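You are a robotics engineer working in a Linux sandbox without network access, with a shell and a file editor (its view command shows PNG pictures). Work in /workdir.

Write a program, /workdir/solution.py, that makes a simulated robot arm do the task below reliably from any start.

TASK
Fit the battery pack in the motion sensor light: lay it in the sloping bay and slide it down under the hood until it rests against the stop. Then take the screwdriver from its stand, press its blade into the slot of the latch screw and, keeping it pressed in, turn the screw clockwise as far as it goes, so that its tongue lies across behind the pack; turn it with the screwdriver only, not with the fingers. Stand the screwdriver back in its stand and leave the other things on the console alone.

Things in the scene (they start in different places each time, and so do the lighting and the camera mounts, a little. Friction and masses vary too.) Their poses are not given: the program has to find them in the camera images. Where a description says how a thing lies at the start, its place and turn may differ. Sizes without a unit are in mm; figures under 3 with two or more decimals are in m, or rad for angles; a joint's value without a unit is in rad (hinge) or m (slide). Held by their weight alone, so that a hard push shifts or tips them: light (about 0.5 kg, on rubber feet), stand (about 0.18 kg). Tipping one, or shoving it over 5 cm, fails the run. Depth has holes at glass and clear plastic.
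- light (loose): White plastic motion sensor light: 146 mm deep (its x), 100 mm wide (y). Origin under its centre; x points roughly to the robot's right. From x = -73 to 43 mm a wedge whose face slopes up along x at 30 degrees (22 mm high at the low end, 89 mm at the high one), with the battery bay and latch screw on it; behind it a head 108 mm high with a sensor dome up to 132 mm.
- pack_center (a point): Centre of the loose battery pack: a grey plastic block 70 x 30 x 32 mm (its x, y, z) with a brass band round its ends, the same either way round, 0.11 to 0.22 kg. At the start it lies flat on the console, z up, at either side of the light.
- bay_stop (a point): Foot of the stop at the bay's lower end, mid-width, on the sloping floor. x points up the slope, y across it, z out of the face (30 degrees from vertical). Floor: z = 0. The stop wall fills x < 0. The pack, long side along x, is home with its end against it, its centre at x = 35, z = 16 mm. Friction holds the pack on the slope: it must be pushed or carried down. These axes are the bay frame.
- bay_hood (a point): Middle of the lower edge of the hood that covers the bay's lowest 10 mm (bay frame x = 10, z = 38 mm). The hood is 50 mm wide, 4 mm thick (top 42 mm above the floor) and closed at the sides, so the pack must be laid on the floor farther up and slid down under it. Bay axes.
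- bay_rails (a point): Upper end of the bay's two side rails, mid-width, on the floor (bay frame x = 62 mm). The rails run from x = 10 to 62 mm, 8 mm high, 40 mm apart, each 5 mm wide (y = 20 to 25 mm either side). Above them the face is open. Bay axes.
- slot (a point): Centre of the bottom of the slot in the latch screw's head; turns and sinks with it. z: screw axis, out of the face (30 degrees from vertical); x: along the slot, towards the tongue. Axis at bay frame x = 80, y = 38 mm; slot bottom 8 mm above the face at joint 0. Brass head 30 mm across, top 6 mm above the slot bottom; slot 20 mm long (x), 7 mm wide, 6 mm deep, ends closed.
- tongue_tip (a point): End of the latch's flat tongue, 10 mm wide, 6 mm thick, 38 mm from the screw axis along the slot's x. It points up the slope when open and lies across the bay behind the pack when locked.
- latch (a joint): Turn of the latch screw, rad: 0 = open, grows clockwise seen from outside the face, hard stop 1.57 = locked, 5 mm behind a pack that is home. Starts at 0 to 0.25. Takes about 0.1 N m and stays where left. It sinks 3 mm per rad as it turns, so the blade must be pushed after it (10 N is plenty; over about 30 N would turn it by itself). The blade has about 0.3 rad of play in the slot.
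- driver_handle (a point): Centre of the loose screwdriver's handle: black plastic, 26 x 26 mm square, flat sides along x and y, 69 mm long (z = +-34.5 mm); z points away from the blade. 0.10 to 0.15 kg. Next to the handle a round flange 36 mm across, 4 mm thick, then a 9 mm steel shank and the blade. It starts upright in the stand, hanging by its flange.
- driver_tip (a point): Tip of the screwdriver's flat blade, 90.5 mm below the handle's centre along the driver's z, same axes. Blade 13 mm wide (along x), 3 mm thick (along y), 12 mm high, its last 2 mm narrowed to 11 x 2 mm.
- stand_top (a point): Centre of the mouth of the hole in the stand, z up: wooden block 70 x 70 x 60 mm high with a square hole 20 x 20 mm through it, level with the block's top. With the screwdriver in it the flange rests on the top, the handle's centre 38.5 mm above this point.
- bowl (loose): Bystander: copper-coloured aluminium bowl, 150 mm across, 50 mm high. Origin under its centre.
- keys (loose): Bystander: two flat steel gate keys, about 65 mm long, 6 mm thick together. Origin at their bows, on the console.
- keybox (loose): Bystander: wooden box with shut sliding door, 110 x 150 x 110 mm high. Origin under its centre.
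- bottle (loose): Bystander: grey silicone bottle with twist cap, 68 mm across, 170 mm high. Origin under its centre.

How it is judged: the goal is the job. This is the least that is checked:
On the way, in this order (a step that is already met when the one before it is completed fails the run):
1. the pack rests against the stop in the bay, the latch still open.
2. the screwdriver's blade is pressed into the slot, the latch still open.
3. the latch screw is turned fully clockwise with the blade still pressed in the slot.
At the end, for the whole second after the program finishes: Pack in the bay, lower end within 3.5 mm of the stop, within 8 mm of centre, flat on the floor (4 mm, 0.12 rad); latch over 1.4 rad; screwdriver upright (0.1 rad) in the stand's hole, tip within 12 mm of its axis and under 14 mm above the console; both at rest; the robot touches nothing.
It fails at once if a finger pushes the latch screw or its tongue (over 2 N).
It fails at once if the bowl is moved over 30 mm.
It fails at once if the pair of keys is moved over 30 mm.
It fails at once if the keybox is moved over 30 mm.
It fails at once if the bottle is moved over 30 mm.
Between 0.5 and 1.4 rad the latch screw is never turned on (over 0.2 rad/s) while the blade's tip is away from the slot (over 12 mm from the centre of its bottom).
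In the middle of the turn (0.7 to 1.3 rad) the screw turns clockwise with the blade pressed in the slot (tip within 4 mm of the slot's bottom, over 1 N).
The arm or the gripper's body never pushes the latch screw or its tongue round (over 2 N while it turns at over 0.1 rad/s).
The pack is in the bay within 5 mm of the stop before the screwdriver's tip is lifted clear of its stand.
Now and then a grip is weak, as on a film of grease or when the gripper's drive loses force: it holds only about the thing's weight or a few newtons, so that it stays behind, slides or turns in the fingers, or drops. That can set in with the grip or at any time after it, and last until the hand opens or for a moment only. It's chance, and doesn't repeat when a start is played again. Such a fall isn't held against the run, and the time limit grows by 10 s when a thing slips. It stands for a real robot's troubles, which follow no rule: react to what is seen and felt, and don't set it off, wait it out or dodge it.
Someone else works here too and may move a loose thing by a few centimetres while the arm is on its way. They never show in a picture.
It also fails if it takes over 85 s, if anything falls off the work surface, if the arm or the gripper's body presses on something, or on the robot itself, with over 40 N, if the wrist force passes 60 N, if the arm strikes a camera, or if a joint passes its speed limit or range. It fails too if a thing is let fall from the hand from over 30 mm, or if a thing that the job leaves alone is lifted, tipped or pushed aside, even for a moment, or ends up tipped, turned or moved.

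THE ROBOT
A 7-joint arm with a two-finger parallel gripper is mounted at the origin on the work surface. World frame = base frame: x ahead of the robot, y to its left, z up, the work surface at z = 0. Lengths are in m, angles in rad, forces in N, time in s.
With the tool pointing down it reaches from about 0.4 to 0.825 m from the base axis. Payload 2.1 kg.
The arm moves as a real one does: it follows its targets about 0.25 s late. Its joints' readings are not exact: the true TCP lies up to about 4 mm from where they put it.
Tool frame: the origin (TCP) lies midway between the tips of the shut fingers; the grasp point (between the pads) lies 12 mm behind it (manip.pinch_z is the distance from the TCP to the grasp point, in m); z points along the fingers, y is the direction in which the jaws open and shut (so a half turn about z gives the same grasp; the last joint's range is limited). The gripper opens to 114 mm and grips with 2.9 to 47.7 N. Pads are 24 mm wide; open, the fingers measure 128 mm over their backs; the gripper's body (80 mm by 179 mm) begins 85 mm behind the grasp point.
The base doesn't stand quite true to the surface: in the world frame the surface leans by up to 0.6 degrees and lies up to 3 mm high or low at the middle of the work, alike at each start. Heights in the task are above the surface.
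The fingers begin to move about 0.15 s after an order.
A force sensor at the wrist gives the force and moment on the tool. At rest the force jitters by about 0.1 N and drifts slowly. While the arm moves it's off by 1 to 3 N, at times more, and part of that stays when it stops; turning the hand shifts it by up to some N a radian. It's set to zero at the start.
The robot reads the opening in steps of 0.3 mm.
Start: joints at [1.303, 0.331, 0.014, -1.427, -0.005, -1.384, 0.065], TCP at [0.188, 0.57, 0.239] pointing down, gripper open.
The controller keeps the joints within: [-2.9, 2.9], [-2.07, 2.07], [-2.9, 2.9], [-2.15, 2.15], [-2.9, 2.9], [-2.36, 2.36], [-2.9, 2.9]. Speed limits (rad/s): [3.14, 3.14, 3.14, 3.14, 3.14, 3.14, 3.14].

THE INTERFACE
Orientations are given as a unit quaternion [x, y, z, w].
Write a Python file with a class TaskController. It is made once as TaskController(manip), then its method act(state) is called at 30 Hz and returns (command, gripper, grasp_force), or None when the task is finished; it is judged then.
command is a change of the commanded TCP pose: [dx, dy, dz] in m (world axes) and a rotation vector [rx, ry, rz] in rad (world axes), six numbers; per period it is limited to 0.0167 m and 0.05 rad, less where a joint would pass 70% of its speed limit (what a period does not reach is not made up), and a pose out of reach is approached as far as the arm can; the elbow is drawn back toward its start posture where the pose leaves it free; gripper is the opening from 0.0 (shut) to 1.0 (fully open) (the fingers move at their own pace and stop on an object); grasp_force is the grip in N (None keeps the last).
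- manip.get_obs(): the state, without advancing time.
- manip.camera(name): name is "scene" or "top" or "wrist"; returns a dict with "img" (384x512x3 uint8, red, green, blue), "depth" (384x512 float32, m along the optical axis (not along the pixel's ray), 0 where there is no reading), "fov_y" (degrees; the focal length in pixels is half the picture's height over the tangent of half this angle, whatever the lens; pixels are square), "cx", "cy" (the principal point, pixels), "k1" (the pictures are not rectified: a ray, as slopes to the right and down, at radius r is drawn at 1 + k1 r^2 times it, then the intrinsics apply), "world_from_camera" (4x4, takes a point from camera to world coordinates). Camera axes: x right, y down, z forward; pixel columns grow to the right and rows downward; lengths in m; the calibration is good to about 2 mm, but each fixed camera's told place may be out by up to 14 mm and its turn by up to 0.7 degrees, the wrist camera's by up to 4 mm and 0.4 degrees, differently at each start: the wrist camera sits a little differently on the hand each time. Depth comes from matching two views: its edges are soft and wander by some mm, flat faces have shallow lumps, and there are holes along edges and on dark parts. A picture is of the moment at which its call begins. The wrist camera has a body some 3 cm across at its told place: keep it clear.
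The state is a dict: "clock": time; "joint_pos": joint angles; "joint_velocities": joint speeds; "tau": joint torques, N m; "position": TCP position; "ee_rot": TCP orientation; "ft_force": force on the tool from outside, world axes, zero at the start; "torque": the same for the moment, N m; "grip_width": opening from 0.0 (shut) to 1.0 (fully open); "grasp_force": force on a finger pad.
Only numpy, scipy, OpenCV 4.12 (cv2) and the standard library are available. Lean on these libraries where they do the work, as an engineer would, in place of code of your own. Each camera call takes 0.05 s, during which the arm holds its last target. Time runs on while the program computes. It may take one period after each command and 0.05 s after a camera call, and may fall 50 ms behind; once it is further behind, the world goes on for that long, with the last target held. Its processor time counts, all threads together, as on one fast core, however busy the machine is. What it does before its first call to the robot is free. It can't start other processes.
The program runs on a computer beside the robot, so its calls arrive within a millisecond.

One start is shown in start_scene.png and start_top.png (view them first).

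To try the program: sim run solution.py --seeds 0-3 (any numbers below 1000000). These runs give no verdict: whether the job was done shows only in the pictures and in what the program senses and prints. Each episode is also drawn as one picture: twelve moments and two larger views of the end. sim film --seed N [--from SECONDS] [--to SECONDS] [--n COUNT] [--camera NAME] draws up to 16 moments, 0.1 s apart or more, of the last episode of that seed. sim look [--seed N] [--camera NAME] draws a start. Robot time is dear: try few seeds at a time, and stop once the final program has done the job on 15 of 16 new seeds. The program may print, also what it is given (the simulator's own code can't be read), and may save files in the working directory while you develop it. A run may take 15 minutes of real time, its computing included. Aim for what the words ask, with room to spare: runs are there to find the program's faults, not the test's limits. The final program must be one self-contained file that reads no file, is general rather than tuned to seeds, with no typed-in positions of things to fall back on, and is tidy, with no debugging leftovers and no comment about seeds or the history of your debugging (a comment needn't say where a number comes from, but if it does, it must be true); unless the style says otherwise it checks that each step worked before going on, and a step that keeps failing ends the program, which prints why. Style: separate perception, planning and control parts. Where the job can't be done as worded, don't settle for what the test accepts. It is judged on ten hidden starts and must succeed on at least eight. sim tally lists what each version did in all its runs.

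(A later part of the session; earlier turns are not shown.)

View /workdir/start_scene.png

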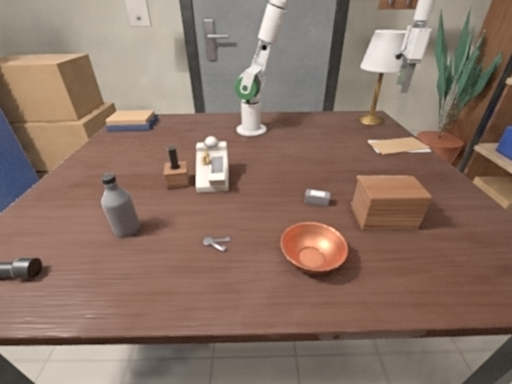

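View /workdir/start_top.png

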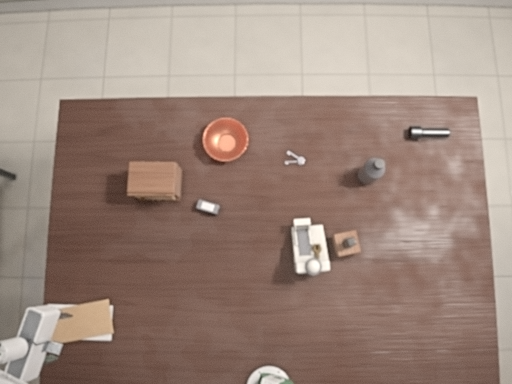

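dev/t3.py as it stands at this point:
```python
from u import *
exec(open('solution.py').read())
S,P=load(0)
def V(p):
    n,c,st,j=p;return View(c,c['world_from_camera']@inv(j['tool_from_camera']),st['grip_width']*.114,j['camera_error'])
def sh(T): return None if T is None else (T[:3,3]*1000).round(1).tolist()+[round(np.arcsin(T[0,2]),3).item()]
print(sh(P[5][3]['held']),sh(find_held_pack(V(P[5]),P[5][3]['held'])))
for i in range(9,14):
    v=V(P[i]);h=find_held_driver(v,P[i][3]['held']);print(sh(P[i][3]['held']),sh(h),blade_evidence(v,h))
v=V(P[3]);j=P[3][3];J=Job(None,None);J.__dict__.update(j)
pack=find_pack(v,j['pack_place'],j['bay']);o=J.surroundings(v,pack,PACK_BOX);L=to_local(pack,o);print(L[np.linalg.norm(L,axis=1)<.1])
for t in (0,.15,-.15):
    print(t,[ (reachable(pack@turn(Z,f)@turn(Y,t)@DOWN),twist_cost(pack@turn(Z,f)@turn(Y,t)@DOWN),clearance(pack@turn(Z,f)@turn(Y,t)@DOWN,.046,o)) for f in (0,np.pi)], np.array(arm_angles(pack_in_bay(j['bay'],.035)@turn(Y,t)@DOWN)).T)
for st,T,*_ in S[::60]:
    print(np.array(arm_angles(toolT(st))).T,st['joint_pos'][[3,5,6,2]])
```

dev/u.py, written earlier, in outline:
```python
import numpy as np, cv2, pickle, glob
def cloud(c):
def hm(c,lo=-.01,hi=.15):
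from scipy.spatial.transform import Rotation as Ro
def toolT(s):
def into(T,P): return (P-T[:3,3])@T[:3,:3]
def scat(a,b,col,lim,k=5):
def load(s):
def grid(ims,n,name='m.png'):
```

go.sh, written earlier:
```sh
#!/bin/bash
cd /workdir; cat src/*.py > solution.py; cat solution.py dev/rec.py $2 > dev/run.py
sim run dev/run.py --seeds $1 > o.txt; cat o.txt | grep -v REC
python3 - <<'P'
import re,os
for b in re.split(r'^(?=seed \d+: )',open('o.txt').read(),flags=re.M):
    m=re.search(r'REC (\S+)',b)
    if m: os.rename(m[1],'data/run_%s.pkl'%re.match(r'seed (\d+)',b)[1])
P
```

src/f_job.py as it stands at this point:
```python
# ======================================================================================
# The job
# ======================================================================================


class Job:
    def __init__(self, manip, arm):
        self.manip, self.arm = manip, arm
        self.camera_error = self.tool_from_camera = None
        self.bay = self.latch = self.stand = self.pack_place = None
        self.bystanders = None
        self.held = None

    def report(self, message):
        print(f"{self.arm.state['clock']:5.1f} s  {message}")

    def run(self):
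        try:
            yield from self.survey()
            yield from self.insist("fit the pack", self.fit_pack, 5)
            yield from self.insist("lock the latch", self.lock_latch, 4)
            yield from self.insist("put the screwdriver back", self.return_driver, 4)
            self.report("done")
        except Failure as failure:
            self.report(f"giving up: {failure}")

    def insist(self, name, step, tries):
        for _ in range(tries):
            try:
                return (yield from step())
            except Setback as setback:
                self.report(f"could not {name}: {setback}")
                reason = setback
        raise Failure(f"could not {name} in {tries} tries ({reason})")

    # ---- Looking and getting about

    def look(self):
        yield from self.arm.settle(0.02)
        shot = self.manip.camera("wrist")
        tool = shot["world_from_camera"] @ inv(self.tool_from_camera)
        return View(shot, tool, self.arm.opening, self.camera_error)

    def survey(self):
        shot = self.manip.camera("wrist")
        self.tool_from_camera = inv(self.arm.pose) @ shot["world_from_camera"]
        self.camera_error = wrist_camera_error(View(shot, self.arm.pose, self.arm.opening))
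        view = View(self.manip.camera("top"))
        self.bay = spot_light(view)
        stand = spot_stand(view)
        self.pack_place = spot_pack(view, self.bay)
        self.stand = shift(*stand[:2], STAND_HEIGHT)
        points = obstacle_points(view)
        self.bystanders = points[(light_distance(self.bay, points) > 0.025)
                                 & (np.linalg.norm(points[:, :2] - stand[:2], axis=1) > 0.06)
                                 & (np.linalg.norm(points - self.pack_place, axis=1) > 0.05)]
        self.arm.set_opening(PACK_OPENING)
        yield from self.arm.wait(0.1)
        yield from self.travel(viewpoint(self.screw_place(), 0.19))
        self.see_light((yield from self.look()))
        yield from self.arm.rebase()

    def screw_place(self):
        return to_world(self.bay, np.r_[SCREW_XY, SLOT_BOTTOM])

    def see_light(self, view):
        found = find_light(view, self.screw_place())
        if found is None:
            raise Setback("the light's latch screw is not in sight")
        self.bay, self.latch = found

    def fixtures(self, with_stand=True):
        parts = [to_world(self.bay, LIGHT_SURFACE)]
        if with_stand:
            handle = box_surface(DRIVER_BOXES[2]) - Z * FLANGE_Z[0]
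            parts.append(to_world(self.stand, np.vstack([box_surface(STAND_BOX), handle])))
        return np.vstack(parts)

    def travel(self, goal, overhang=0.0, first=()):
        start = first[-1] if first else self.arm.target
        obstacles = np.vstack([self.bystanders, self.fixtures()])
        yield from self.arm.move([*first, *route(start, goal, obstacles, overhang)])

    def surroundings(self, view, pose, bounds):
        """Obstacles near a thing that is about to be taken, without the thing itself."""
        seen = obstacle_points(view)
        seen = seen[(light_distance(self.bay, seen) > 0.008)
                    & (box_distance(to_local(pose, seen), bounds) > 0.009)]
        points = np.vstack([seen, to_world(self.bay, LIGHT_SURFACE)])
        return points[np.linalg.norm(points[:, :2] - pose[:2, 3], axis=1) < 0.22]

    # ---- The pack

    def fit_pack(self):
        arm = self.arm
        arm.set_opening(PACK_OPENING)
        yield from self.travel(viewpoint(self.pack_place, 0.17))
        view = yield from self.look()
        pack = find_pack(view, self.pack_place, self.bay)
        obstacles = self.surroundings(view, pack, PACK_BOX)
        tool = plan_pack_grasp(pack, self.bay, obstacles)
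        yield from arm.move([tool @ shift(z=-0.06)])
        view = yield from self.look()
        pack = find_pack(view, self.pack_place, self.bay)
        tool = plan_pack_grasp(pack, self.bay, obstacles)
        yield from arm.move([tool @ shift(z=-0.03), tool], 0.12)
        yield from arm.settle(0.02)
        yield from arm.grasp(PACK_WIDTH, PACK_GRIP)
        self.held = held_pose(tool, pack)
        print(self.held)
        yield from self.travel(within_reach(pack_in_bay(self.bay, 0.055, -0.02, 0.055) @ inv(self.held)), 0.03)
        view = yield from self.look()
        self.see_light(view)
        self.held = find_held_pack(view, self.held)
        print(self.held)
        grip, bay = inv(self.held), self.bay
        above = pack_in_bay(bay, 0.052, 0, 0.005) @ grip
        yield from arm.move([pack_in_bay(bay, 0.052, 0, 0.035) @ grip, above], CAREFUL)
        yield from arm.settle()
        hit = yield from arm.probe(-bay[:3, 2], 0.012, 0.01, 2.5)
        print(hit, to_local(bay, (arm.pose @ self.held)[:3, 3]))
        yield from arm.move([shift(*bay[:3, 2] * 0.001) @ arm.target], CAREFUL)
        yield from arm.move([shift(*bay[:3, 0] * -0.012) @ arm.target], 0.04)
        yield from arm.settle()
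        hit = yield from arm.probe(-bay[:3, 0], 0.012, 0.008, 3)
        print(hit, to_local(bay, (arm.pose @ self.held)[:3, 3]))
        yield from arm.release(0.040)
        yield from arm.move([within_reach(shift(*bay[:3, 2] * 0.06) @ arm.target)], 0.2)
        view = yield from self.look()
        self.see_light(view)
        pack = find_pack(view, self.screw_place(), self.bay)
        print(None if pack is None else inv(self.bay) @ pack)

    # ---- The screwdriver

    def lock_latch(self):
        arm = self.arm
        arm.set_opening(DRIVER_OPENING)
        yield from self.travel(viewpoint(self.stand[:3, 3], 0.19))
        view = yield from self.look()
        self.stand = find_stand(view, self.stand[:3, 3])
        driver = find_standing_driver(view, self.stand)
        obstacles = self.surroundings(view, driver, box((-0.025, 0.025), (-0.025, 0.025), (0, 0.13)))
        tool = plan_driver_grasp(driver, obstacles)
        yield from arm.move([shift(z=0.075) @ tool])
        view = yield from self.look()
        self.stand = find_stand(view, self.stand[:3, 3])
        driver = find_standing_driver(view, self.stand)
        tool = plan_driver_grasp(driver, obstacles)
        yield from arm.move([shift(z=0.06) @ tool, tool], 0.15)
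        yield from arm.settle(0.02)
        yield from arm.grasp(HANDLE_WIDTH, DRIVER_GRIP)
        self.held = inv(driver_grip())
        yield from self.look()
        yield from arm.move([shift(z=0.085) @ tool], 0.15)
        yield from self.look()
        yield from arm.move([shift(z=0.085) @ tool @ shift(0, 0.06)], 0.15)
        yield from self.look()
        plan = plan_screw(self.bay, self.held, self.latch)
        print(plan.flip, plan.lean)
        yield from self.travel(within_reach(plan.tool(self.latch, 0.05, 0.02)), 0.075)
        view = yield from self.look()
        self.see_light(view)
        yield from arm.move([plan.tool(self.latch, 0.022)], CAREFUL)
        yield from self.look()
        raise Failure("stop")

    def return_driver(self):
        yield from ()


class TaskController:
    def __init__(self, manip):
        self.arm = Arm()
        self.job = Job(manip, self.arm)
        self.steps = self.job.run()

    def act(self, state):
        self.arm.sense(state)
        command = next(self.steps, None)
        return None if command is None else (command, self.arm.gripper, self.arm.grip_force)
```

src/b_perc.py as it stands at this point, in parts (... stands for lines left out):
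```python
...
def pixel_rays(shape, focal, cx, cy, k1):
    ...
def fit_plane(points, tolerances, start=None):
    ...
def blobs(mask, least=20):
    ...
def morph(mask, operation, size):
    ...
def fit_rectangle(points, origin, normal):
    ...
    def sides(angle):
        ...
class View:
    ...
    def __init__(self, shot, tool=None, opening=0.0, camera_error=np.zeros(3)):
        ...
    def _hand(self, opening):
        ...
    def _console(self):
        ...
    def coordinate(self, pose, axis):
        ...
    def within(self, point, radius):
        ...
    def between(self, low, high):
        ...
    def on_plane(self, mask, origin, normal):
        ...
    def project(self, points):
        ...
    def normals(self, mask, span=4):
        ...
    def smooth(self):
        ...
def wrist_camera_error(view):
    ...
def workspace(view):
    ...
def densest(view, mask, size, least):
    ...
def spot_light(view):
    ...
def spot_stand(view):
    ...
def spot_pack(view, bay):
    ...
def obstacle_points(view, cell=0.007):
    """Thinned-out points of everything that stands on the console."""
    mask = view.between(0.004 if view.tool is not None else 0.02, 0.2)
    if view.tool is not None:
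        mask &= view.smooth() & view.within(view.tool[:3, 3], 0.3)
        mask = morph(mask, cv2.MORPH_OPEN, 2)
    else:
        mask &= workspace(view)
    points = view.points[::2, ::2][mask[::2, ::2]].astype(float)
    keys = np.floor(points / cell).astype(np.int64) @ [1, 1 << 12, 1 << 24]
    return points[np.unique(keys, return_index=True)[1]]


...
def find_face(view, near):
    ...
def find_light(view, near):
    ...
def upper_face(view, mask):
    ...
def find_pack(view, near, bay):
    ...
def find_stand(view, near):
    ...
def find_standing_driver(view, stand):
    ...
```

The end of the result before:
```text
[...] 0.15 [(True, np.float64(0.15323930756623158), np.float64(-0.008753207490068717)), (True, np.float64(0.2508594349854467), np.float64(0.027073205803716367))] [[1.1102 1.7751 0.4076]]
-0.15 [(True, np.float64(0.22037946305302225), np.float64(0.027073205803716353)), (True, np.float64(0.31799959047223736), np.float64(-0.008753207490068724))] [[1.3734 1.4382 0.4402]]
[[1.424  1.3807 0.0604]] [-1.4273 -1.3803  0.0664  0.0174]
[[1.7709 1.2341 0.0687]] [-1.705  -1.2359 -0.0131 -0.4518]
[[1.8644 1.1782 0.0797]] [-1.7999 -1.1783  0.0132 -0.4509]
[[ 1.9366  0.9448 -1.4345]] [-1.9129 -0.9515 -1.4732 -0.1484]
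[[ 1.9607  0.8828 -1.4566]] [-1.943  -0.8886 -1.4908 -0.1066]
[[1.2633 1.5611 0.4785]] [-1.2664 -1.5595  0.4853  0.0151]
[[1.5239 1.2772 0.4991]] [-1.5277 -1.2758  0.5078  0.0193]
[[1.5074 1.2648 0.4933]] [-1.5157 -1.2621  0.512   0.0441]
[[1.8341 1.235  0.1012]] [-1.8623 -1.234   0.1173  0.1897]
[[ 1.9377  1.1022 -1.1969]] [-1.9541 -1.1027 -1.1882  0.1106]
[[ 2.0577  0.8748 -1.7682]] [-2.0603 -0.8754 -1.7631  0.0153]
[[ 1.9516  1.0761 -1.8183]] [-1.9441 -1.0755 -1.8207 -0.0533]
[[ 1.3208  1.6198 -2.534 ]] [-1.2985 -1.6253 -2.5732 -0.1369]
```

```bash
cd /workdir; cat >> dev/t3.py <<'E'
print(L[(abs(L[:,0])<.06)&(abs(L[:,1])<.1)], v.project(o[(abs(L[:,0])<.06)&(abs(L[:,1])<.1)]))
v=V(P[11]);h=find_held_driver(v,P[11][3]['held']);D=v.tool@h
print(v.project(to_world(D,np.array([[.0055,0,0],[.0065,0,.002],[.0065,0,.012],[.001,0,0],[.0015,.0065,.002],[.0045,0,.012],[.018,0,.052]]))))
print((v.depth[184:210,238:262]*1000).astype(int))
E
python3 dev/t3.py | tail -45
```

```text
[[1.8644 1.1782 0.0797]] [-1.7999 -1.1783  0.0132 -0.4509]
[[ 1.9366  0.9448 -1.4345]] [-1.9129 -0.9515 -1.4732 -0.1484]
[[ 1.9607  0.8828 -1.4566]] [-1.943  -0.8886 -1.4908 -0.1066]
[[1.2633 1.5611 0.4785]] [-1.2664 -1.5595  0.4853  0.0151]
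[[1.5239 1.2772 0.4991]] [-1.5277 -1.2758  0.5078  0.0193]
[[1.5074 1.2648 0.4933]] [-1.5157 -1.2621  0.512   0.0441]
[[1.8341 1.235  0.1012]] [-1.8623 -1.234   0.1173  0.1897]
[[ 1.9377  1.1022 -1.1969]] [-1.9541 -1.1027 -1.1882  0.1106]
[[ 2.0577  0.8748 -1.7682]] [-2.0603 -0.8754 -1.7631  0.0153]
[[ 1.9516  1.0761 -1.8183]] [-1.9441 -1.0755 -1.8207 -0.0533]
[[ 1.3208  1.6198 -2.534 ]] [-1.2985 -1.6253 -2.5732 -0.1369]
[[ 0.0181 -0.0457  0.329 ]] [[322.2574 285.2528]]
[[250.379  186.0996]
 [250.3856 185.9763]
 [250.4134 191.912 ]
 [250.373  191.7141]
 [241.411  192.2652]
 [250.4105 194.5143]
 [250.5724 203.5083]]
[[353 353 353 354 353 353 352 353 353 353 353 352 350 353 353 353 352 353 353 352 353 353 354 353]
 [353 353 354 352 353 353 354 354 353 353 352 351 350 351 351 353 353 353 353 353 353 354 354 354]
 [353 354 354 354 354 354 353 353 352 351 348 345 343 345   0 351 352 355 356 354 353 354 353 354]
 [355 355 355 354 356 354 355 352 351 347 335 323   0   0   0 348 353 354 354 355 355 353 355 355]
 [354 355 355 354 355 355 355 355 352 346   0   0   0   0   0 342 353 354 355 354 355 355 355 355]
 [356 356 354 355 354 356 357 355 352 342   0   0   0   0   0   0 352 355 354 356 355 355 355 355]
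 [354 354 356 356 356 356 356 355 352 341   0 278 257   0   0   0 351 354 356 354 356 355 357 356]
 [355 357 357 356 357 358 356 355 352 340   0 274 255 261   0   0 352 355 355 355 355 356 356 354]
 [357 357 358 356 355 356 356 354 350 337   0 269 254 263   0   0 353 356 355 356 356 357 357 356]
 [357 358 357 357 357 357 355 351 344 325   0 265 252 264   0   0 351 355 356 357 357 357 357 358]
 [358 358 356 358 358 354 351 342 328   0 277 257 251 263   0   0 346 354 356 357 357 357 357 357]
 [358 358 359 358 357 349 337 322   0   0 261 248 248 260   0   0   0 344 352 355 359 357 356 357]
 [358 359 359 359 353 337 313   0   0 261 248 244 245 254 268   0   0   0   0 352 357 358 357 357]
 [  0 360 358 357 346   0   0 268 253 246 242 241 242 247 254   0   0   0   0 348 355 357 358 359]
 [359 359 360 357   0   0   0 250 243 240 239 238 239 240 244 254   0   0   0 345 356 359 360 360]
 [360 361 360 357   0   0 256 241 238 237 237 238 236 239 241 251   0   0   0 344 355 358 360 357]
 [360 362 361 357   0   0 249   0 237 236 236 235 236 237 240 249   0   0   0 348 356 360 360 359]
 [360 360 358 356   0   0 247 237 234 234 234 233 234 234 236 244   0   0   0 347 357 359 360 360]
 [361 358 354 347   0   0 246 234 232 232 232 230 233 232 234 240   0   0   0 347 357 361 362 361]
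 [352   0   0   0   0   0 239 230 228 228 227 227 225 226 225 234 247   0   0   0 357 360 361 362]
 [  0   0   0   0   0   0 226 219 220 218 217 217 216 216 217 221 234   0   0 332 350 357 358 360]
 [  0   0   0   0   0   0   0 210 207   0   0 208 206 206 206 210 219 238   0   0 327 344 348 352]
 [  0   0   0   0 204 202 199 199 200 200 200 201 200 200 201 202 207   0   0   0 290 311 322 325]
 [  0 205 201 198 198 197 197 196 198 197 197 196 198 197 197 199 201 204   0 231   0   0   0   0]
 [202 199 199 197 197 197 197 197 198 196 197 198 197 198 197 198 198 199 203 210 219 230 234 239]
 [199 198 197 197 197 197 196 197 196 196 196 196 197 197 196 196 195 198 198 201 204 209 210   0]]
```

```bash
cd /workdir; sed -i 's/mask = morph(mask, cv2.MORPH_OPEN, 2)/mask = morph(mask, cv2.MORPH_OPEN, 3)/' src/b_perc.py
python3 - <<'E'
s=open('src/f_job.py').read()
a=s.index('    # ---- The pack');b=s.index('class TaskController')
s=s[:a]+'''    # ---- The pack

    def fit_pack(self):
        arm = self.arm
        arm.set_opening(PACK_OPENING)
        yield from self.travel(viewpoint(self.pack_place, 0.17))
        view = yield from self.look()
        pack = find_pack(view, self.pack_place, self.bay)
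        obstacles = self.surroundings(view, pack, PACK_BOX)
        tool = plan_pack_grasp(pack, self.bay, obstacles)
        yield from arm.move([tool @ shift(z=-0.06)])
        view = yield from self.look()
        pack = find_pack(view, self.pack_place, self.bay)
        tool = plan_pack_grasp(pack, self.bay, obstacles)
        yield from arm.move([tool @ shift(z=-0.03), tool], 0.12)
        yield from arm.settle(0.02)
        yield from arm.grasp(PACK_WIDTH, PACK_GRIP)
        self.held = held_pose(tool, pack)
        yield from self.travel(within_reach(pack_in_bay(self.bay, 0.055, -0.02, 0.055) @ inv(self.held)), 0.03)
        view = yield from self.look()
        self.see_light(view)
        h=self.held
        self.held = find_held_pack(view, self.held)
        print('pack slip',(inv(h)@self.held)[[0,2,0],[3,3,2]], 'tilt', h[0,2])
        grip, bay = inv(self.held), self.bay
        above = pack_in_bay(bay, 0.052, 0, 0.004) @ grip
        yield from arm.move([pack_in_bay(bay, 0.052, 0, 0.035) @ grip, above], CAREFUL)
        yield from arm.settle()
        hit = yield from arm.probe(-bay[:3, 2], 0.010, 0.01, 2.0)
        print(hit, to_local(bay, (arm.pose @ self.held)[:3, 3]))
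        raised = shift(*bay[:3, 2] * 0.002) @ arm.target
        yield from arm.move([raised, shift(*bay[:3, 0] * -0.013) @ raised], 0.04)
        yield from arm.settle()
        hit = yield from arm.probe(-bay[:3, 0], 0.010, 0.008, 2.5)
        print(hit, to_local(bay, (arm.pose @ self.held)[:3, 3]))
        yield from arm.release(0.040)
        out = shift(*bay[:3, 2] * 0.04) @ arm.target
        yield from arm.move([out, within_reach(shift(*bay[:3, :3] @ [0.035, 0.02, 0.04]) @ out)], 0.2)
        view = yield from self.look()
        self.see_light(view)
        pack = find_pack(view, self.screw_place(), self.bay)
        print('home',None if pack is None else (inv(self.bay) @ pack)[:3,3])

    # ---- The screwdriver

    def lock_latch(self):
        arm = self.arm
        arm.set_opening(DRIVER_OPENING)
        yield from self.travel(viewpoint(self.stand[:3, 3], 0.19))
        view = yield from self.look()
        self.stand = find_stand(view, self.stand[:3, 3])
        driver = find_standing_driver(view, self.stand)
        obstacles = self.surroundings(view, driver, box((-0.025, 0.025), (-0.025, 0.025), (0, 0.13)))
        tool = plan_driver_grasp(driver, obstacles)
        yield from arm.move([shift(z=0.075) @ tool])
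        view = yield from self.look()
        self.stand = find_stand(view, self.stand[:3, 3])
        driver = find_standing_driver(view, self.stand)
        tool = plan_driver_grasp(driver, obstacles)
        yield from arm.move([shift(z=0.06) @ tool, tool], 0.15)
        yield from arm.settle(0.02)
        yield from arm.grasp(HANDLE_WIDTH, DRIVER_GRIP)
        yield from arm.move([shift(z=0.085) @ tool], 0.15)
        view = yield from self.look()
        self.held = find_held_driver(view, inv(driver_grip()))
        ev = blade_evidence(view, self.held)
        print('driver', self.held[[0,2,0],[3,3,2]], ev)
        self.blade = turn(Z, 0 if ev > 0 else np.pi / 2)
        plan = plan_screw(self.bay, self.held @ self.blade, self.latch)
        print(plan.flip, plan.lean)
        yield from self.travel(within_reach(plan.tool(self.latch, 0.04, 0.02)), 0.075)
        view = yield from self.look()
        self.see_light(view)
        self.held = find_held_driver(view, self.held)
        print('driver', self.held[[0,2,0],[3,3,2]], blade_evidence(view, self.held), self.latch)
        plan = plan_screw(self.bay, self.held @ self.blade, self.latch)
        bottom = SLOT_BOTTOM - SINK_PER_RAD * self.latch
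        above = plan.tool(self.latch, bottom + SLOT_DEPTH + 0.004)
        yield from arm.move([plan.tool(self.latch, 0.03), above], CAREFUL)
        yield from arm.align(above)
        hit = yield from arm.probe(-self.bay[:3, 2], 0.016, 0.012, 3.0)
        tip = to_local(self.bay, (arm.pose @ self.held)[:3, 3])
        print('slot', hit, tip - [*SCREW_XY, bottom])
        if tip[2] > bottom + 0.003:
            raise Failure("missed")
        yield from self.look()
        angle, height = yield from arm.drive_screw(plan, self.latch, tip[2])
        print('turned', angle, height)
        yield from arm.move([plan.tool(angle - 0.15, height + 0.002), plan.tool(angle - 0.3, height + 0.004), plan.tool(angle - 0.3, 0.025),
                             within_reach(plan.tool(angle - 0.3, 0.04, 0.02))], CAREFUL, 25)
        view = yield from self.look()
        self.see_light(view)
        self.held = find_held_driver(view, self.held)
        print('driver', self.held[[0,2,0],[3,3,2]], blade_evidence(view, self.held), self.latch)

    def return_driver(self):
        arm = self.arm
        tool = plan_driver_return(self.stand, self.held, self.fixtures(False))
        yield from self.travel(shift(z=0.09) @ tool @ shift(-0.03), 0.075)
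        view = yield from self.look()
        self.stand = find_stand(view, self.stand[:3, 3])
        self.held = find_held_driver(view, self.held)
        tool = plan_driver_return(self.stand, self.held, self.fixtures(False))
        above = shift(z=0.058) @ tool
        yield from arm.move([shift(z=0.07) @ tool, above], CAREFUL)
        yield from arm.align(above)
        hit = yield from arm.probe(-Z, 0.016, 0.02, 3.0)
        print(hit)
        yield from arm.move([shift(z=0.004) @ tool], CAREFUL)
        yield from arm.settle()
        hit = yield from arm.probe(-Z, 0.010, 0.012, 2.0)
        print(hit, to_local(self.stand, (arm.pose @ self.held)[:3, 3]))
        yield from arm.release(DRIVER_OPENING)
        yield from arm.move([shift(z=0.085) @ tool], 0.2)
        view = yield from self.look()
        d=find_standing_driver(view, self.stand)
        print(None if d is None else to_local(self.stand, d[:3,3]))


'''+s[b:]
open('src/f_job.py','w').write(s)
E
dev/go.sh 0-3
```

```text
seed 0: ran (44.48 s)
  peaks (forces smoothed over 0.04 s; joint_speed as a share of its limit): {'wrist_N': 12.24, 'joint_speed': 0.47}
  printed:
    pack slip [-0.0006 -0.0001  0.0048] tilt 2.511872694745723e-19
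    True [0.0521 0.0003 0.0161]
    True [ 0.0336 -0.0006  0.0172]
    home [ 0.0313 -0.0013  0.0157]
    driver [ 0.0139  0.066  -0.1832] -0.6287128712871287
    0 0.0
    driver [ 0.014   0.0661 -0.1839] -0.54794163626889 0.13204511911831673
    slot True [ 0.0003  0.0001 -0.0034]
    turned 2.0753784524516465 -0.009661770470442506
    driver [ 0.0134  0.0582 -0.201 ] -0.3971280602636535 1.5295455929395039
    False
    True [-0.     -0.0001 -0.0522]
    [ 0.0024  0.0006 -0.052 ]
     43.1 s  done
seed 1: ran (7.15 s)
  peaks (forces smoothed over 0.04 s; joint_speed as a share of its limit): {'wrist_N': 1.01, 'joint_speed': 0.32}
  printed:
    Traceback (most recent call last):
      File "/workdir/dev/run.py", line 1179, in act
        try: r = super().act(st)
                 ~~~~~~~~~~~^^^^
      File "/workdir/dev/run.py", line 1154, in act
        command = next(self.steps, None)
      File "/workdir/dev/run.py", line 955, in run
        yield from self.insist("fit the pack", self.fit_pack, 5)
      File "/workdir/dev/run.py", line 965, in insist
        return (yield from step())
                ^^^^^^^^^^^^^^^^^
      File "/workdir/dev/run.py", line 1041, in fit_pack
        yield from arm.move([tool @ shift(z=-0.03), tool], 0.12)
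                             ~~~~~^~~~~~~~~~~~~~~~
    ValueError: matmul: Input operand 0 does not have enough dimensions (has 0, gufunc core with signature (n?,k),(k,m?)->(n?,m?) requires 1)
seed 2: ran (29.78 s)
  peaks (forces smoothed over 0.04 s; joint_speed as a share of its limit): {'wrist_N': 4.29, 'joint_speed': 0.39}; upsets: ['pack was moved 19 mm at 4.1 s']
  printed:
    pack slip [-0.0013  0.0004  0.0012] tilt -4.529129340647972e-19
    True [0.0521 0.0002 0.0159]
    True [ 0.034  -0.0006  0.0173]
    home [0.031  0.0002 0.016 ]
    driver [ 0.0131  0.0655 -0.1774] -0.7566371681415929
    0 0.0
    driver [ 0.0136  0.0654 -0.182 ] -0.35252192982456143 0.16645417265980544
    slot True [-0.0002  0.0006  0.0058]
     28.5 s  giving up: missed
seed 3: ran (42.42 s)
  peaks (forces smoothed over 0.04 s; joint_speed as a share of its limit): {'wrist_N': 11.73, 'joint_speed': 0.33}; upsets: ['pack was moved 25 mm at 2.3 s']
  printed:
    pack slip [-0.0003  0.0021 -0.0025] tilt -1.2541471352584122e-18
    True [0.0527 0.0001 0.0155]
    True [0.0344 0.0002 0.0161]
    home [0.0318 0.001  0.0159]
    driver [ 0.014   0.0655 -0.1736] -0.8064516129032258
    0 0.0
    driver [ 0.0145  0.0655 -0.1793] -0.6331683168316832 0.14214305323731358
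    slot True [-0.0005  0.0006  0.0026]
    turned 2.07714305323731 0.00020720915979449
    driver [ 0.0141  0.0656 -0.1737] -0.7355311355311356 1.540398079363686
    False
    True [-0.0004  0.0001 -0.0526]
    [ 0.0023  0.0007 -0.052 ]
     41.1 s  done
seed 0 drawn, picture: /workdir/pics/film_33_0.png
seed 1 drawn, picture: /workdir/pics/film_33_1.png
seed 2 drawn, picture: /workdir/pics/film_33_2.png
seed 3 drawn, picture: /workdir/pics/film_33_3.png
4 run
```

```bash
cd /workdir; cat > dev/tr.py <<'E'
from u import *
import sys
exec(open('solution.py').read())
for sd in sys.argv[1:]:
    S,P=load(sd);print('seed',sd)
    k=[i for i,s in enumerate(S) if 'drive_screw' in s[2]]
    if not k: continue
    t0=S[k[0]][0]['clock'];j=[p for p in P if p[2]['clock']<t0][-1][3];B=j['bay'];h=j['held']
    w0=np.mean([np.r_[s[0]['ft_force'],s[0]['torque']] for s in S[k[0]-45:k[0]-35]],0)
    for i in range(k[0]-36,k[-1]+24,4):
        st,T,n,g,d=S[i];w=np.r_[st['ft_force'],st['torque']]-w0;M=toolT(st)
        tip=to_local(B,(M@h)[:3,3])-[.08,.038,0];tc=to_local(B,(T@h)[:3,3])-[.08,.038,0]
        lever=(M@h)[:3,3]-(M@shift(z=-.19))[:3,3];D=(inv(B)@M@h)
        print(f"{st['clock']:.2f} {n[-2]:12s} ang {np.arctan2(-D[1,0],D[0,0]):.2f}",(tip*1000).round(1),(tc*1000).round(1),(w[:3]@B[:3,:3]).round(1),((w[3:]-np.cross(lever,w[:3]))@B[:3,:3]).round(2),round(st['grip_width']*114,1),round(st['grasp_force']))
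E
python3 dev/tr.py 0 3
cat > dev/z.py <<'E'
from u import *
import sys
ims=[];dd=[]
for a in sys.argv[1:]:
    s,i=a.split(':');c=load(s)[1][int(i)][1]
    ims.append(lab(cv2.resize(c['img'][150:240,205:295,::-1],(360,360),interpolation=cv2.INTER_CUBIC),a))
    d=cv2.applyColorMap(np.uint8(np.clip((c['depth']-.17)/.2,0,1)*255),cv2.COLORMAP_TURBO);d[c['depth']==0]=0
    dd.append(cv2.resize(d[150:240,205:295],(360,360),interpolation=cv2.INTER_NEAREST))
grid(ims+dd,len(ims))
E
python3 dev/z.py 0:9 0:11 2:9 2:10 3:11
```

View /workdir/m.png

```text
seed 0
26.05 probe        ang 1.70 [-1.1  2.6 16.1] [-1.5  2.6 11.4] [0.  0.2 0. ] [-0.06 -0.    0.01] 26.2 19
26.18 probe        ang 1.70 [-1.1  2.6 14.5] [-1.5  2.6  9.8] [-0.2  0.1 -0.3] [-0.02 -0.06 -0.  ] 26.2 19
26.32 probe        ang 1.70 [-1.1  2.6 12.9] [-1.5  2.6  8.2] [-0.4  0.2 -0.2] [-0.05 -0.1  -0.02] 26.2 19
26.45 probe        ang 1.70 [-1.1  2.7 11.4] [-1.5  2.6  6.6] [-0.2 -0.1  1.4] [-0.02 -0.07  0.01] 26.2 19
26.58 probe        ang 1.70 [-1.2  2.9 10.8] [-1.5  2.6  5. ] [0.3 0.1 2.8] [-0.04 -0.03  0.  ] 25.9 19
26.72 probe        ang 1.70 [-1.2  2.8  8.9] [-1.5  2.6  3.4] [ 0.2 -0.   2.5] [-0.01 -0.03 -0.02] 25.9 19
26.85 probe        ang 1.70 [-1.2  2.8  6.9] [-1.5  2.6  1.8] [0.7 0.1 2.2] [-0.03  0.08  0.02] 25.9 19
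26.98 probe        ang 1.70 [-1.2  2.7  5.1] [-1.5  2.6  1.8] [0.3 0.4 2.4] [-0.11 -0.02  0.01] 25.9 19
27.12 wait         ang 1.70 [-1.1  2.7  4. ] [-1.5  2.6  4.7] [-0.3 -0.4  2.2] [ 0.11 -0.12 -0.02] 25.9 19
27.25 drive_screw  ang 1.70 [-1.1  2.8  4.1] [-1.5  2.6  4.3] [-0.7 -0.1  1.9] [-0.   -0.14 -0.02] 26.2 19
27.43 drive_screw  ang 1.70 [-0.2  3.2  4.3] [-1.5  2.6  3.5] [-0.3 -0.1  0.4] [ 0.03 -0.08 -0.  ] 26.2 19
27.57 drive_screw  ang 1.70 [-0.3  3.   4.3] [-1.5  2.6  2.7] [-0.2 -0.1  0.1] [ 0.01 -0.04 -0.01] 26.2 19
27.70 drive_screw  ang 1.70 [-0.5  2.9  4.3] [-1.5  2.6  1.9] [-0.2  0.  -0.2] [ 0.01 -0.06 -0.  ] 26.2 19
27.83 drive_screw  ang 1.70 [-1.3  2.4  4.3] [-1.5  2.6  1.1] [ 0.2 -0.1 -0.3] [0.04 0.04 0.01] 26.2 19
27.97 drive_screw  ang 1.70 [-1.9  2.   4.5] [-1.5  2.7  0.3] [-0.2  0.2 -0.2] [-0.04 -0.08 -0.  ] 26.2 19
28.10 drive_screw  ang 1.70 [-1.7  2.2  3.5] [-1.5  2.7 -0.5] [-0.3 -0.1  0.2] [ 0.02 -0.08  0.  ] 26.2 19
28.23 drive_screw  ang 1.70 [-1.4  2.4  2.3] [-1.5  2.7 -1.4] [-0.1  0.1 -0.4] [ 0.01 -0.03 -0.01] 26.2 19
28.37 drive_screw  ang 1.70 [-1.2  2.6  1.2] [-1.5  2.7 -2.2] [ 0.1 -0.1 -0. ] [0.03 0.03 0.01] 26.2 19
28.50 drive_screw  ang 1.70 [-1.1  2.7  0.3] [-1.5  2.7 -3. ] [-0.1  0.3  0.1] [-0.06 -0.04 -0.  ] 25.9 19
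28.63 drive_screw  ang 1.70 [-1.2  2.8  0.2] [-1.4  2.7 -3.7] [-0.  -0.3  2.4] [ 0.05 -0.09 -0.01] 25.9 19
28.77 drive_screw  ang 1.70 [-1.2  3.  -0.4] [-1.4  2.7 -4.3] [ 0.2 -0.2  4.2] [ 0.01 -0.08 -0.02] 25.9 45
28.90 drive_screw  ang 1.70 [-1.3  3.  -0.5] [-1.4  2.7 -4.8] [ 0.7 -0.5  6.4] [-0.   -0.07  0.  ] 25.9 45
29.03 drive_screw  ang 1.70 [-1.3  3.1 -0.6] [-1.4  2.7 -5.2] [ 1.  -0.9  8.2] [ 0.05 -0.08 -0.01] 25.9 45
29.17 drive_screw  ang 1.72 [-1.4  3.1 -0.6] [-1.4  2.7 -5.6] [-0.6 -0.9  7.9] [-0.04 -0.27 -0.03] 25.9 45
29.30 drive_screw  ang 1.79 [-1.4  2.9 -0.6] [-1.4  2.7 -6.1] [ 0.3 -0.9  7.6] [-0.15  0.19  0.04] 25.9 45
29.43 drive_screw  ang 1.89 [-1.5  2.5 -0.7] [-1.4  2.7 -6.5] [-0.4 -1.5  9.2] [-0.08  0.07  0.03] 25.9 45
29.57 drive_screw  ang 1.99 [-1.6  2.  -0.7] [-1.4  2.7 -6.9] [-0.8 -1.9  9.2] [-0.01 -0.03  0.  ] 25.9 45
29.70 drive_screw  ang 2.10 [-1.7  1.6 -0.8] [-1.4  2.6 -7.3] [-2.2 -2.7  9.5] [ 0.1  -0.35 -0.02] 25.9 45
29.83 drive_screw  ang 2.20 [-1.7  1.5 -0.8] [-1.4  2.6 -7.5] [-1.4 -3.  10.6] [ 0.19 -0.12  0.06] 25.9 45
29.97 drive_screw  ang 2.31 [-1.6  1.4 -1.1] [-1.3  2.5 -7.8] [-1.9 -3.4 10.7] [ 0.3  -0.24  0.05] 25.9 45
30.10 drive_screw  ang 2.41 [-1.6  1.3 -1.4] [-1.3  2.5 -8. ] [-0.9 -1.1 11.7] [-0.22  0.11  0.02] 25.9 45
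30.23 drive_screw  ang 2.52 [-1.6  1.3 -1.8] [-1.3  2.5 -8.1] [-2.5 -1.6 10.6] [ 0.02 -0.25  0.02] 25.9 45
30.37 drive_screw  ang 2.63 [-1.5  1.2 -2.1] [-1.3  2.5 -8.3] [-2.5 -1.6 10.4] [ 0.01 -0.24  0.02] 25.9 45
30.50 drive_screw  ang 2.73 [-1.5  1.1 -2.4] [-1.4  2.5 -8.5] [-2.3 -1.7 10.5] [ 0.08 -0.15  0.01] 25.9 45
30.63 drive_screw  ang 2.84 [-1.5  1.  -2.6] [-1.4  2.5 -8.8] [-2.1 -0.   8.3] [-0.24 -0.09 -0.02] 25.9 45
30.77 drive_screw  ang 2.95 [-1.6  1.  -2.8] [-1.4  2.5 -9.2] [-1.1 -1.1  5.9] [0.12 0.15 0.04] 25.9 45
30.90 drive_screw  ang 3.05 [-1.6  0.9 -3.2] [-1.4  2.4 -9.6] [-1.9 -0.3  9.2] [-0.07 -0.13 -0.  ] 25.9 45
31.03 drive_screw  ang -3.14 [-1.7  0.9 -3.6] [-1.4  2.4 -9.6] [-1.3 -0.6 12.7] [-0.07 -0.18 -0.04] 25.9 45
31.17 drive_screw  ang -3.08 [-1.7  0.9 -3.8] [-1.4  2.4 -9.5] [-0.8 -1.6 12.6] [-0.03 -0.16 -0.03] 25.9 45
31.30 drive_screw  ang -3.04 [-1.7  0.9 -3.9] [-1.4  2.4 -9.3] [-0.6 -2.1 12.3] [ 0.11 -0.13 -0.03] 25.9 45
31.43 drive_screw  ang -3.00 [-1.7  0.9 -4. ] [-1.4  2.4 -9.2] [-0.8 -0.8 12.5] [-0.18 -0.13 -0.07] 25.9 45
31.57 drive_screw  ang -2.97 [-1.7  0.9 -4.1] [-1.4  2.4 -9.2] [-0.7 -1.2 12.1] [-0.07 -0.1  -0.04] 25.9 45
31.70 drive_screw  ang -2.93 [-1.7  0.8 -4.2] [-1.4  2.4 -9.1] [-0.8 -1.4 11.3] [ 0.01 -0.11 -0.05] 25.9 45
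31.83 drive_screw  ang -2.90 [-1.7  0.8 -4.3] [-1.4  2.4 -9.1] [-0.8 -1.8 10.8] [ 0.11 -0.11 -0.03] 25.9 45
31.97 drive_screw  ang -2.87 [-1.8  0.8 -4.3] [-1.4  2.4 -9.1] [-0.6 -1.1 10.5] [-0.06 -0.08 -0.05] 25.9 45
32.10 drive_screw  ang -2.83 [-1.8  0.8 -4.4] [-1.4  2.4 -9.2] [-0.8 -1.1 10.3] [-0.04 -0.11 -0.05] 25.9 45
32.23 drive_screw  ang -2.80 [-1.8  0.8 -4.5] [-1.4  2.4 -9.3] [-1.  -1.1 10.1] [-0.02 -0.16 -0.06] 25.9 45
32.37 drive_screw  ang -2.77 [-1.8  0.8 -4.6] [-1.4  2.4 -9.3] [-0.6 -0.8 10.3] [-0.1  -0.05 -0.05] 25.9 45
32.50 drive_screw  ang -2.73 [-1.8  0.7 -4.7] [-1.4  2.4 -9.4] [-0.5 -1.8 10.3] [ 0.16 -0.03 -0.04] 25.9 45
32.63 move         ang -2.70 [-1.8  0.7 -4.8] [-1.4  2.4 -9.4] [-1.4 -0.7 10.5] [-0.1  -0.24 -0.07] 25.9 45
32.77 move         ang -2.67 [-1.8  0.7 -4.9] [-1.4  2.5 -8.6] [-1.1 -1.1 10.1] [ 0.02 -0.16 -0.05] 25.9 45
32.90 move         ang -2.67 [-1.8  0.7 -4.8] [-1.4  2.6 -6.7] [-1.  -0.6  9.5] [-0.03 -0.18 -0.07] 25.9 45
33.03 move         ang -2.73 [-1.8  0.9 -4.8] [-1.4  2.5 -1.3] [-1.7 -0.9  7.8] [-0.09 -0.1  -0.11] 25.9 45
33.17 move         ang -2.82 [-1.8  5.1 -4.2] [-1.4  2.5  7.9] [-3.2  1.4 -0. ] [-0.27 -0.26 -0.1 ] 25.9 45
33.30 move         ang -2.89 [-0.6  5.4  0.8] [-1.1  2.3 18.4] [-1.2  0.1 -0.4] [ 0.19 -0.01 -0.07] 25.9 45
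seed 3
25.28 settle       ang 1.73 [-1.1  3.4 17.7] [-1.8  3.  17.6] [-0.1  0.1 -0.1] [-0.03 -0.01 -0.01] 25.9 45
25.42 probe        ang 1.73 [-1.3  3.4 18. ] [-1.8  3.  16.8] [ 0.1  0.1 -0.1] [-0.04  0.02  0.  ] 25.9 45
25.55 probe        ang 1.73 [-1.4  3.4 18.1] [-1.8  3.  15.2] [0.2 0.2 0. ] [-0.04  0.04  0.01] 25.9 45
25.68 probe        ang 1.73 [-2.   3.4 18.1] [-1.8  3.  13.6] [0.3 0.7 0.2] [-0.16  0.1   0.02] 25.9 45
25.82 probe        ang 1.73 [-2.5  3.4 16.5] [-1.8  3.  12. ] [-0.3  0.2  0.2] [-0.08 -0.07 -0.01] 25.9 45
25.95 probe        ang 1.73 [-2.3  3.4 13.8] [-1.8  3.  10.4] [-0.2  0.7 -0.3] [-0.16 -0.05  0.  ] 25.9 45
26.08 probe        ang 1.73 [-2.3  3.5 11.3] [-1.8  3.   8.8] [ 0.3 -0.2 -0.9] [0.08 0.08 0.02] 25.9 45
26.22 probe        ang 1.73 [-2.3  3.6 10.4] [-1.8  3.   7.2] [ 0.  -0.2  2.9] [-0.01 -0.04 -0.  ] 25.9 45
26.35 wait         ang 1.73 [-2.1  2.8  9. ] [-1.8  3.  10.3] [-0.1 -0.2 -0.1] [-0.01 -0.05  0.01] 25.9 45
26.48 drive_screw  ang 1.73 [-1.8  3.   8.3] [-1.8  3.  10.1] [-0.   0.3 -0.2] [-0.13 -0.02 -0.01] 25.9 45
26.67 drive_screw  ang 1.73 [-1.   3.   8.4] [-1.8  3.   9.5] [0.  0.1 0.3] [-0.14  0.02  0.  ] 25.9 45
26.80 drive_screw  ang 1.73 [-1.1  3.   8.4] [-1.8  3.   8.8] [-0.1 -0.1  0.1] [-0.11 -0.02  0.  ] 25.9 45
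26.93 drive_screw  ang 1.73 [-1.1  3.   8.4] [-1.8  3.   8.2] [-0.1 -0.1 -0.1] [-0.11 -0.01  0.  ] 25.9 45
27.07 drive_screw  ang 1.73 [-1.7  3.1  8.6] [-1.8  3.   7.5] [ 0.   0.2 -0.2] [-0.16  0.01  0.01] 25.9 45
27.20 drive_screw  ang 1.73 [-2.4  3.2  9. ] [-1.8  3.   6.9] [ 0.3  0.  -0.5] [-0.11  0.07  0.02] 25.9 45
27.33 drive_screw  ang 1.73 [-2.7  3.3  8.9] [-1.8  3.   6.2] [ 0.  -0.2 -0. ] [-0.1   0.01  0.  ] 25.9 45
27.47 drive_screw  ang 1.73 [-2.4  3.2  7.6] [-1.8  3.   5.5] [-0.3 -0.2 -0.1] [-0.08 -0.04 -0.01] 25.9 45
27.60 drive_screw  ang 1.73 [-2.1  3.2  6.8] [-1.8  3.   4.9] [-0.2 -0.1  1.1] [-0.13 -0.05 -0.02] 25.9 45
27.73 drive_screw  ang 1.73 [-2.1  3.1  6.7] [-1.8  3.   4.3] [0.1 0.4 2.7] [-0.12  0.02 -0.  ] 25.9 45
27.87 drive_screw  ang 1.73 [-2.1  3.1  6.6] [-1.8  3.   4. ] [0.3 0.3 4.7] [-0.1   0.03  0.  ] 25.9 45
28.00 drive_screw  ang 1.73 [-2.2  3.3  6.4] [-1.8  3.   3.6] [ 0.1 -0.2  7.1] [-0.11 -0.04  0.01] 25.9 45
28.13 drive_screw  ang 1.75 [-2.1  3.   6.4] [-1.7  2.9  3.2] [-1.2 -0.   6.5] [-0.05 -0.16  0.  ] 25.9 45
28.27 drive_screw  ang 1.82 [-1.7  2.8  6.4] [-1.7  2.9  2.9] [-0.3 -0.4  7.1] [-0.13  0.14  0.03] 25.9 45
28.40 drive_screw  ang 1.91 [-1.5  2.4  6.3] [-1.6  2.9  2.6] [-0.8 -1.   9. ] [-0.13 -0.04  0.  ] 25.9 45
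28.53 drive_screw  ang 2.02 [-1.5  2.   6.3] [-1.6  2.8  2.4] [-0.7 -1.6  8.8] [-0.03  0.01  0.01] 25.9 45
28.67 drive_screw  ang 2.12 [-1.5  1.6  6.2] [-1.5  2.8  2.2] [-0.9 -1.   9.1] [-0.22 -0.03 -0.  ] 25.9 45
28.80 drive_screw  ang 2.23 [-1.4  1.5  6.2] [-1.5  2.8  2.1] [-0.  -1.6 10.6] [-0.08  0.23  0.08] 25.9 45
28.93 drive_screw  ang 2.33 [-1.4  1.4  5.9] [-1.5  2.7  2. ] [-0.4 -1.2  9. ] [-0.12  0.14  0.05] 25.9 45
29.07 drive_screw  ang 2.44 [-1.3  1.3  5.6] [-1.4  2.7  1.8] [-1.1 -0.5  9.2] [-0.21  0.01  0.03] 25.9 45
29.20 drive_screw  ang 2.54 [-1.4  1.   5.3] [-1.4  2.6  1.6] [-0.9 -0.   7.7] [-0.11  0.07  0.03] 25.9 45
29.33 drive_screw  ang 2.65 [-1.4  1.   5. ] [-1.4  2.5  1.4] [-0.6  0.8  9.7] [-0.32  0.24  0.02] 25.9 45
29.47 drive_screw  ang 2.76 [-1.4  0.9  4.7] [-1.4  2.5  1.2] [-0.9 -0.7  7.7] [0.1  0.13 0.04] 25.9 45
29.60 drive_screw  ang 2.86 [-1.4  0.8  4.4] [-1.4  2.4  0.9] [-1.  -0.4  7.4] [0.06 0.13 0.02] 25.9 45
29.73 drive_screw  ang 2.97 [-1.4  0.8  4. ] [-1.4  2.4  0.6] [-1.3 -0.7  7.8] [0.15 0.08 0.03] 25.9 45
29.87 drive_screw  ang 3.08 [-1.4  0.7  3.7] [-1.4  2.3  0.5] [-1.7  0.2  8.4] [-0.06  0.03  0.  ] 25.9 45
30.00 drive_screw  ang -3.11 [-1.4  0.7  3.5] [-1.4  2.3  0.4] [-1.   0.2  8. ] [-0.08  0.2  -0.02] 25.9 45
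30.13 drive_screw  ang -3.06 [-0.7  1.   3. ] [-1.4  2.3  0.3] [-1.  -0.7  5.7] [-0.05  0.04 -0.03] 25.9 45
30.27 drive_screw  ang -3.01 [-0.7  1.   2.7] [-1.4  2.3  0.1] [-0.3 -1.1  9.3] [ 0.01  0.25 -0.02] 25.9 45
30.40 drive_screw  ang -2.98 [-0.8  1.   2.4] [-1.4  2.3  0.2] [-0.  -0.5 12.7] [-0.19  0.21 -0.06] 25.9 45
30.53 drive_screw  ang -2.94 [-0.9  0.9  2.3] [-1.4  2.2  0.5] [-0.1 -0.7 11.8] [-0.12  0.04 -0.05] 25.9 45
30.67 drive_screw  ang -2.91 [-1.   0.9  2.3] [-1.4  2.2  0.7] [ 0.4 -0.8 10.9] [-0.09  0.09 -0.04] 25.9 45
30.80 drive_screw  ang -2.88 [-1.2  0.9  2.3] [-1.4  2.2  0.7] [ 1.  -1.3  8.6] [ 0.05  0.13 -0.03] 25.9 45
30.93 drive_screw  ang -2.84 [-1.2  0.9  2.2] [-1.4  2.2  0.7] [ 0.6 -0.9  8.3] [-0.04  0.04 -0.04] 25.9 45
31.07 drive_screw  ang -2.81 [-1.1  0.9  2.2] [-1.4  2.2  0.7] [ 0.2 -0.7  8.1] [-0.05  0.06 -0.05] 25.9 45
31.20 drive_screw  ang -2.78 [-1.1  0.8  2.1] [-1.4  2.2  0.6] [ 0.8 -1.4  8. ] [ 0.13  0.2  -0.03] 25.9 45
31.33 drive_screw  ang -2.74 [-1.2  0.8  2. ] [-1.4  2.1  0.5] [-0.4 -0.8  7.7] [-0.01 -0.1  -0.03] 25.9 45
31.47 drive_screw  ang -2.71 [-1.2  0.8  1.9] [-1.4  2.1  0.3] [ 0.1 -1.   7.5] [ 0.03  0.03 -0.03] 25.9 45
31.60 move         ang -2.68 [-1.2  0.8  1.8] [-1.4  2.1  0.5] [ 0.6 -0.8  8. ] [ 0.02  0.17 -0.07] 25.9 45
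31.73 move         ang -2.65 [-1.2  0.8  1.7] [-1.5  2.2  1.5] [ 0.5 -0.2  7.4] [-0.07  0.11 -0.06] 25.9 45
31.87 move         ang -2.66 [-1.4  0.8  1.8] [-1.4  2.3  4. ] [ 0.5 -0.8  6. ] [-0.03 -0.03 -0.08] 25.9 45
32.00 move         ang -2.73 [-1.3  1.1  1.9] [-1.3  2.3 10.4] [ 0.9 -0.5  4.4] [-0.04  0.13 -0.12] 25.9 45
32.13 move         ang -2.82 [-1.   1.8  2.5] [-0.5  2.2 20. ] [-0.2  1.  -0.1] [-0.06  0.17 -0.13] 25.9 45
32.27 move         ang -2.88 [0.5 2.8 9.8] [ 3.5  1.3 28.9] [-0.5  0.3  0.6] [ 0.09 -0.   -0.1 ] 25.9 45
```

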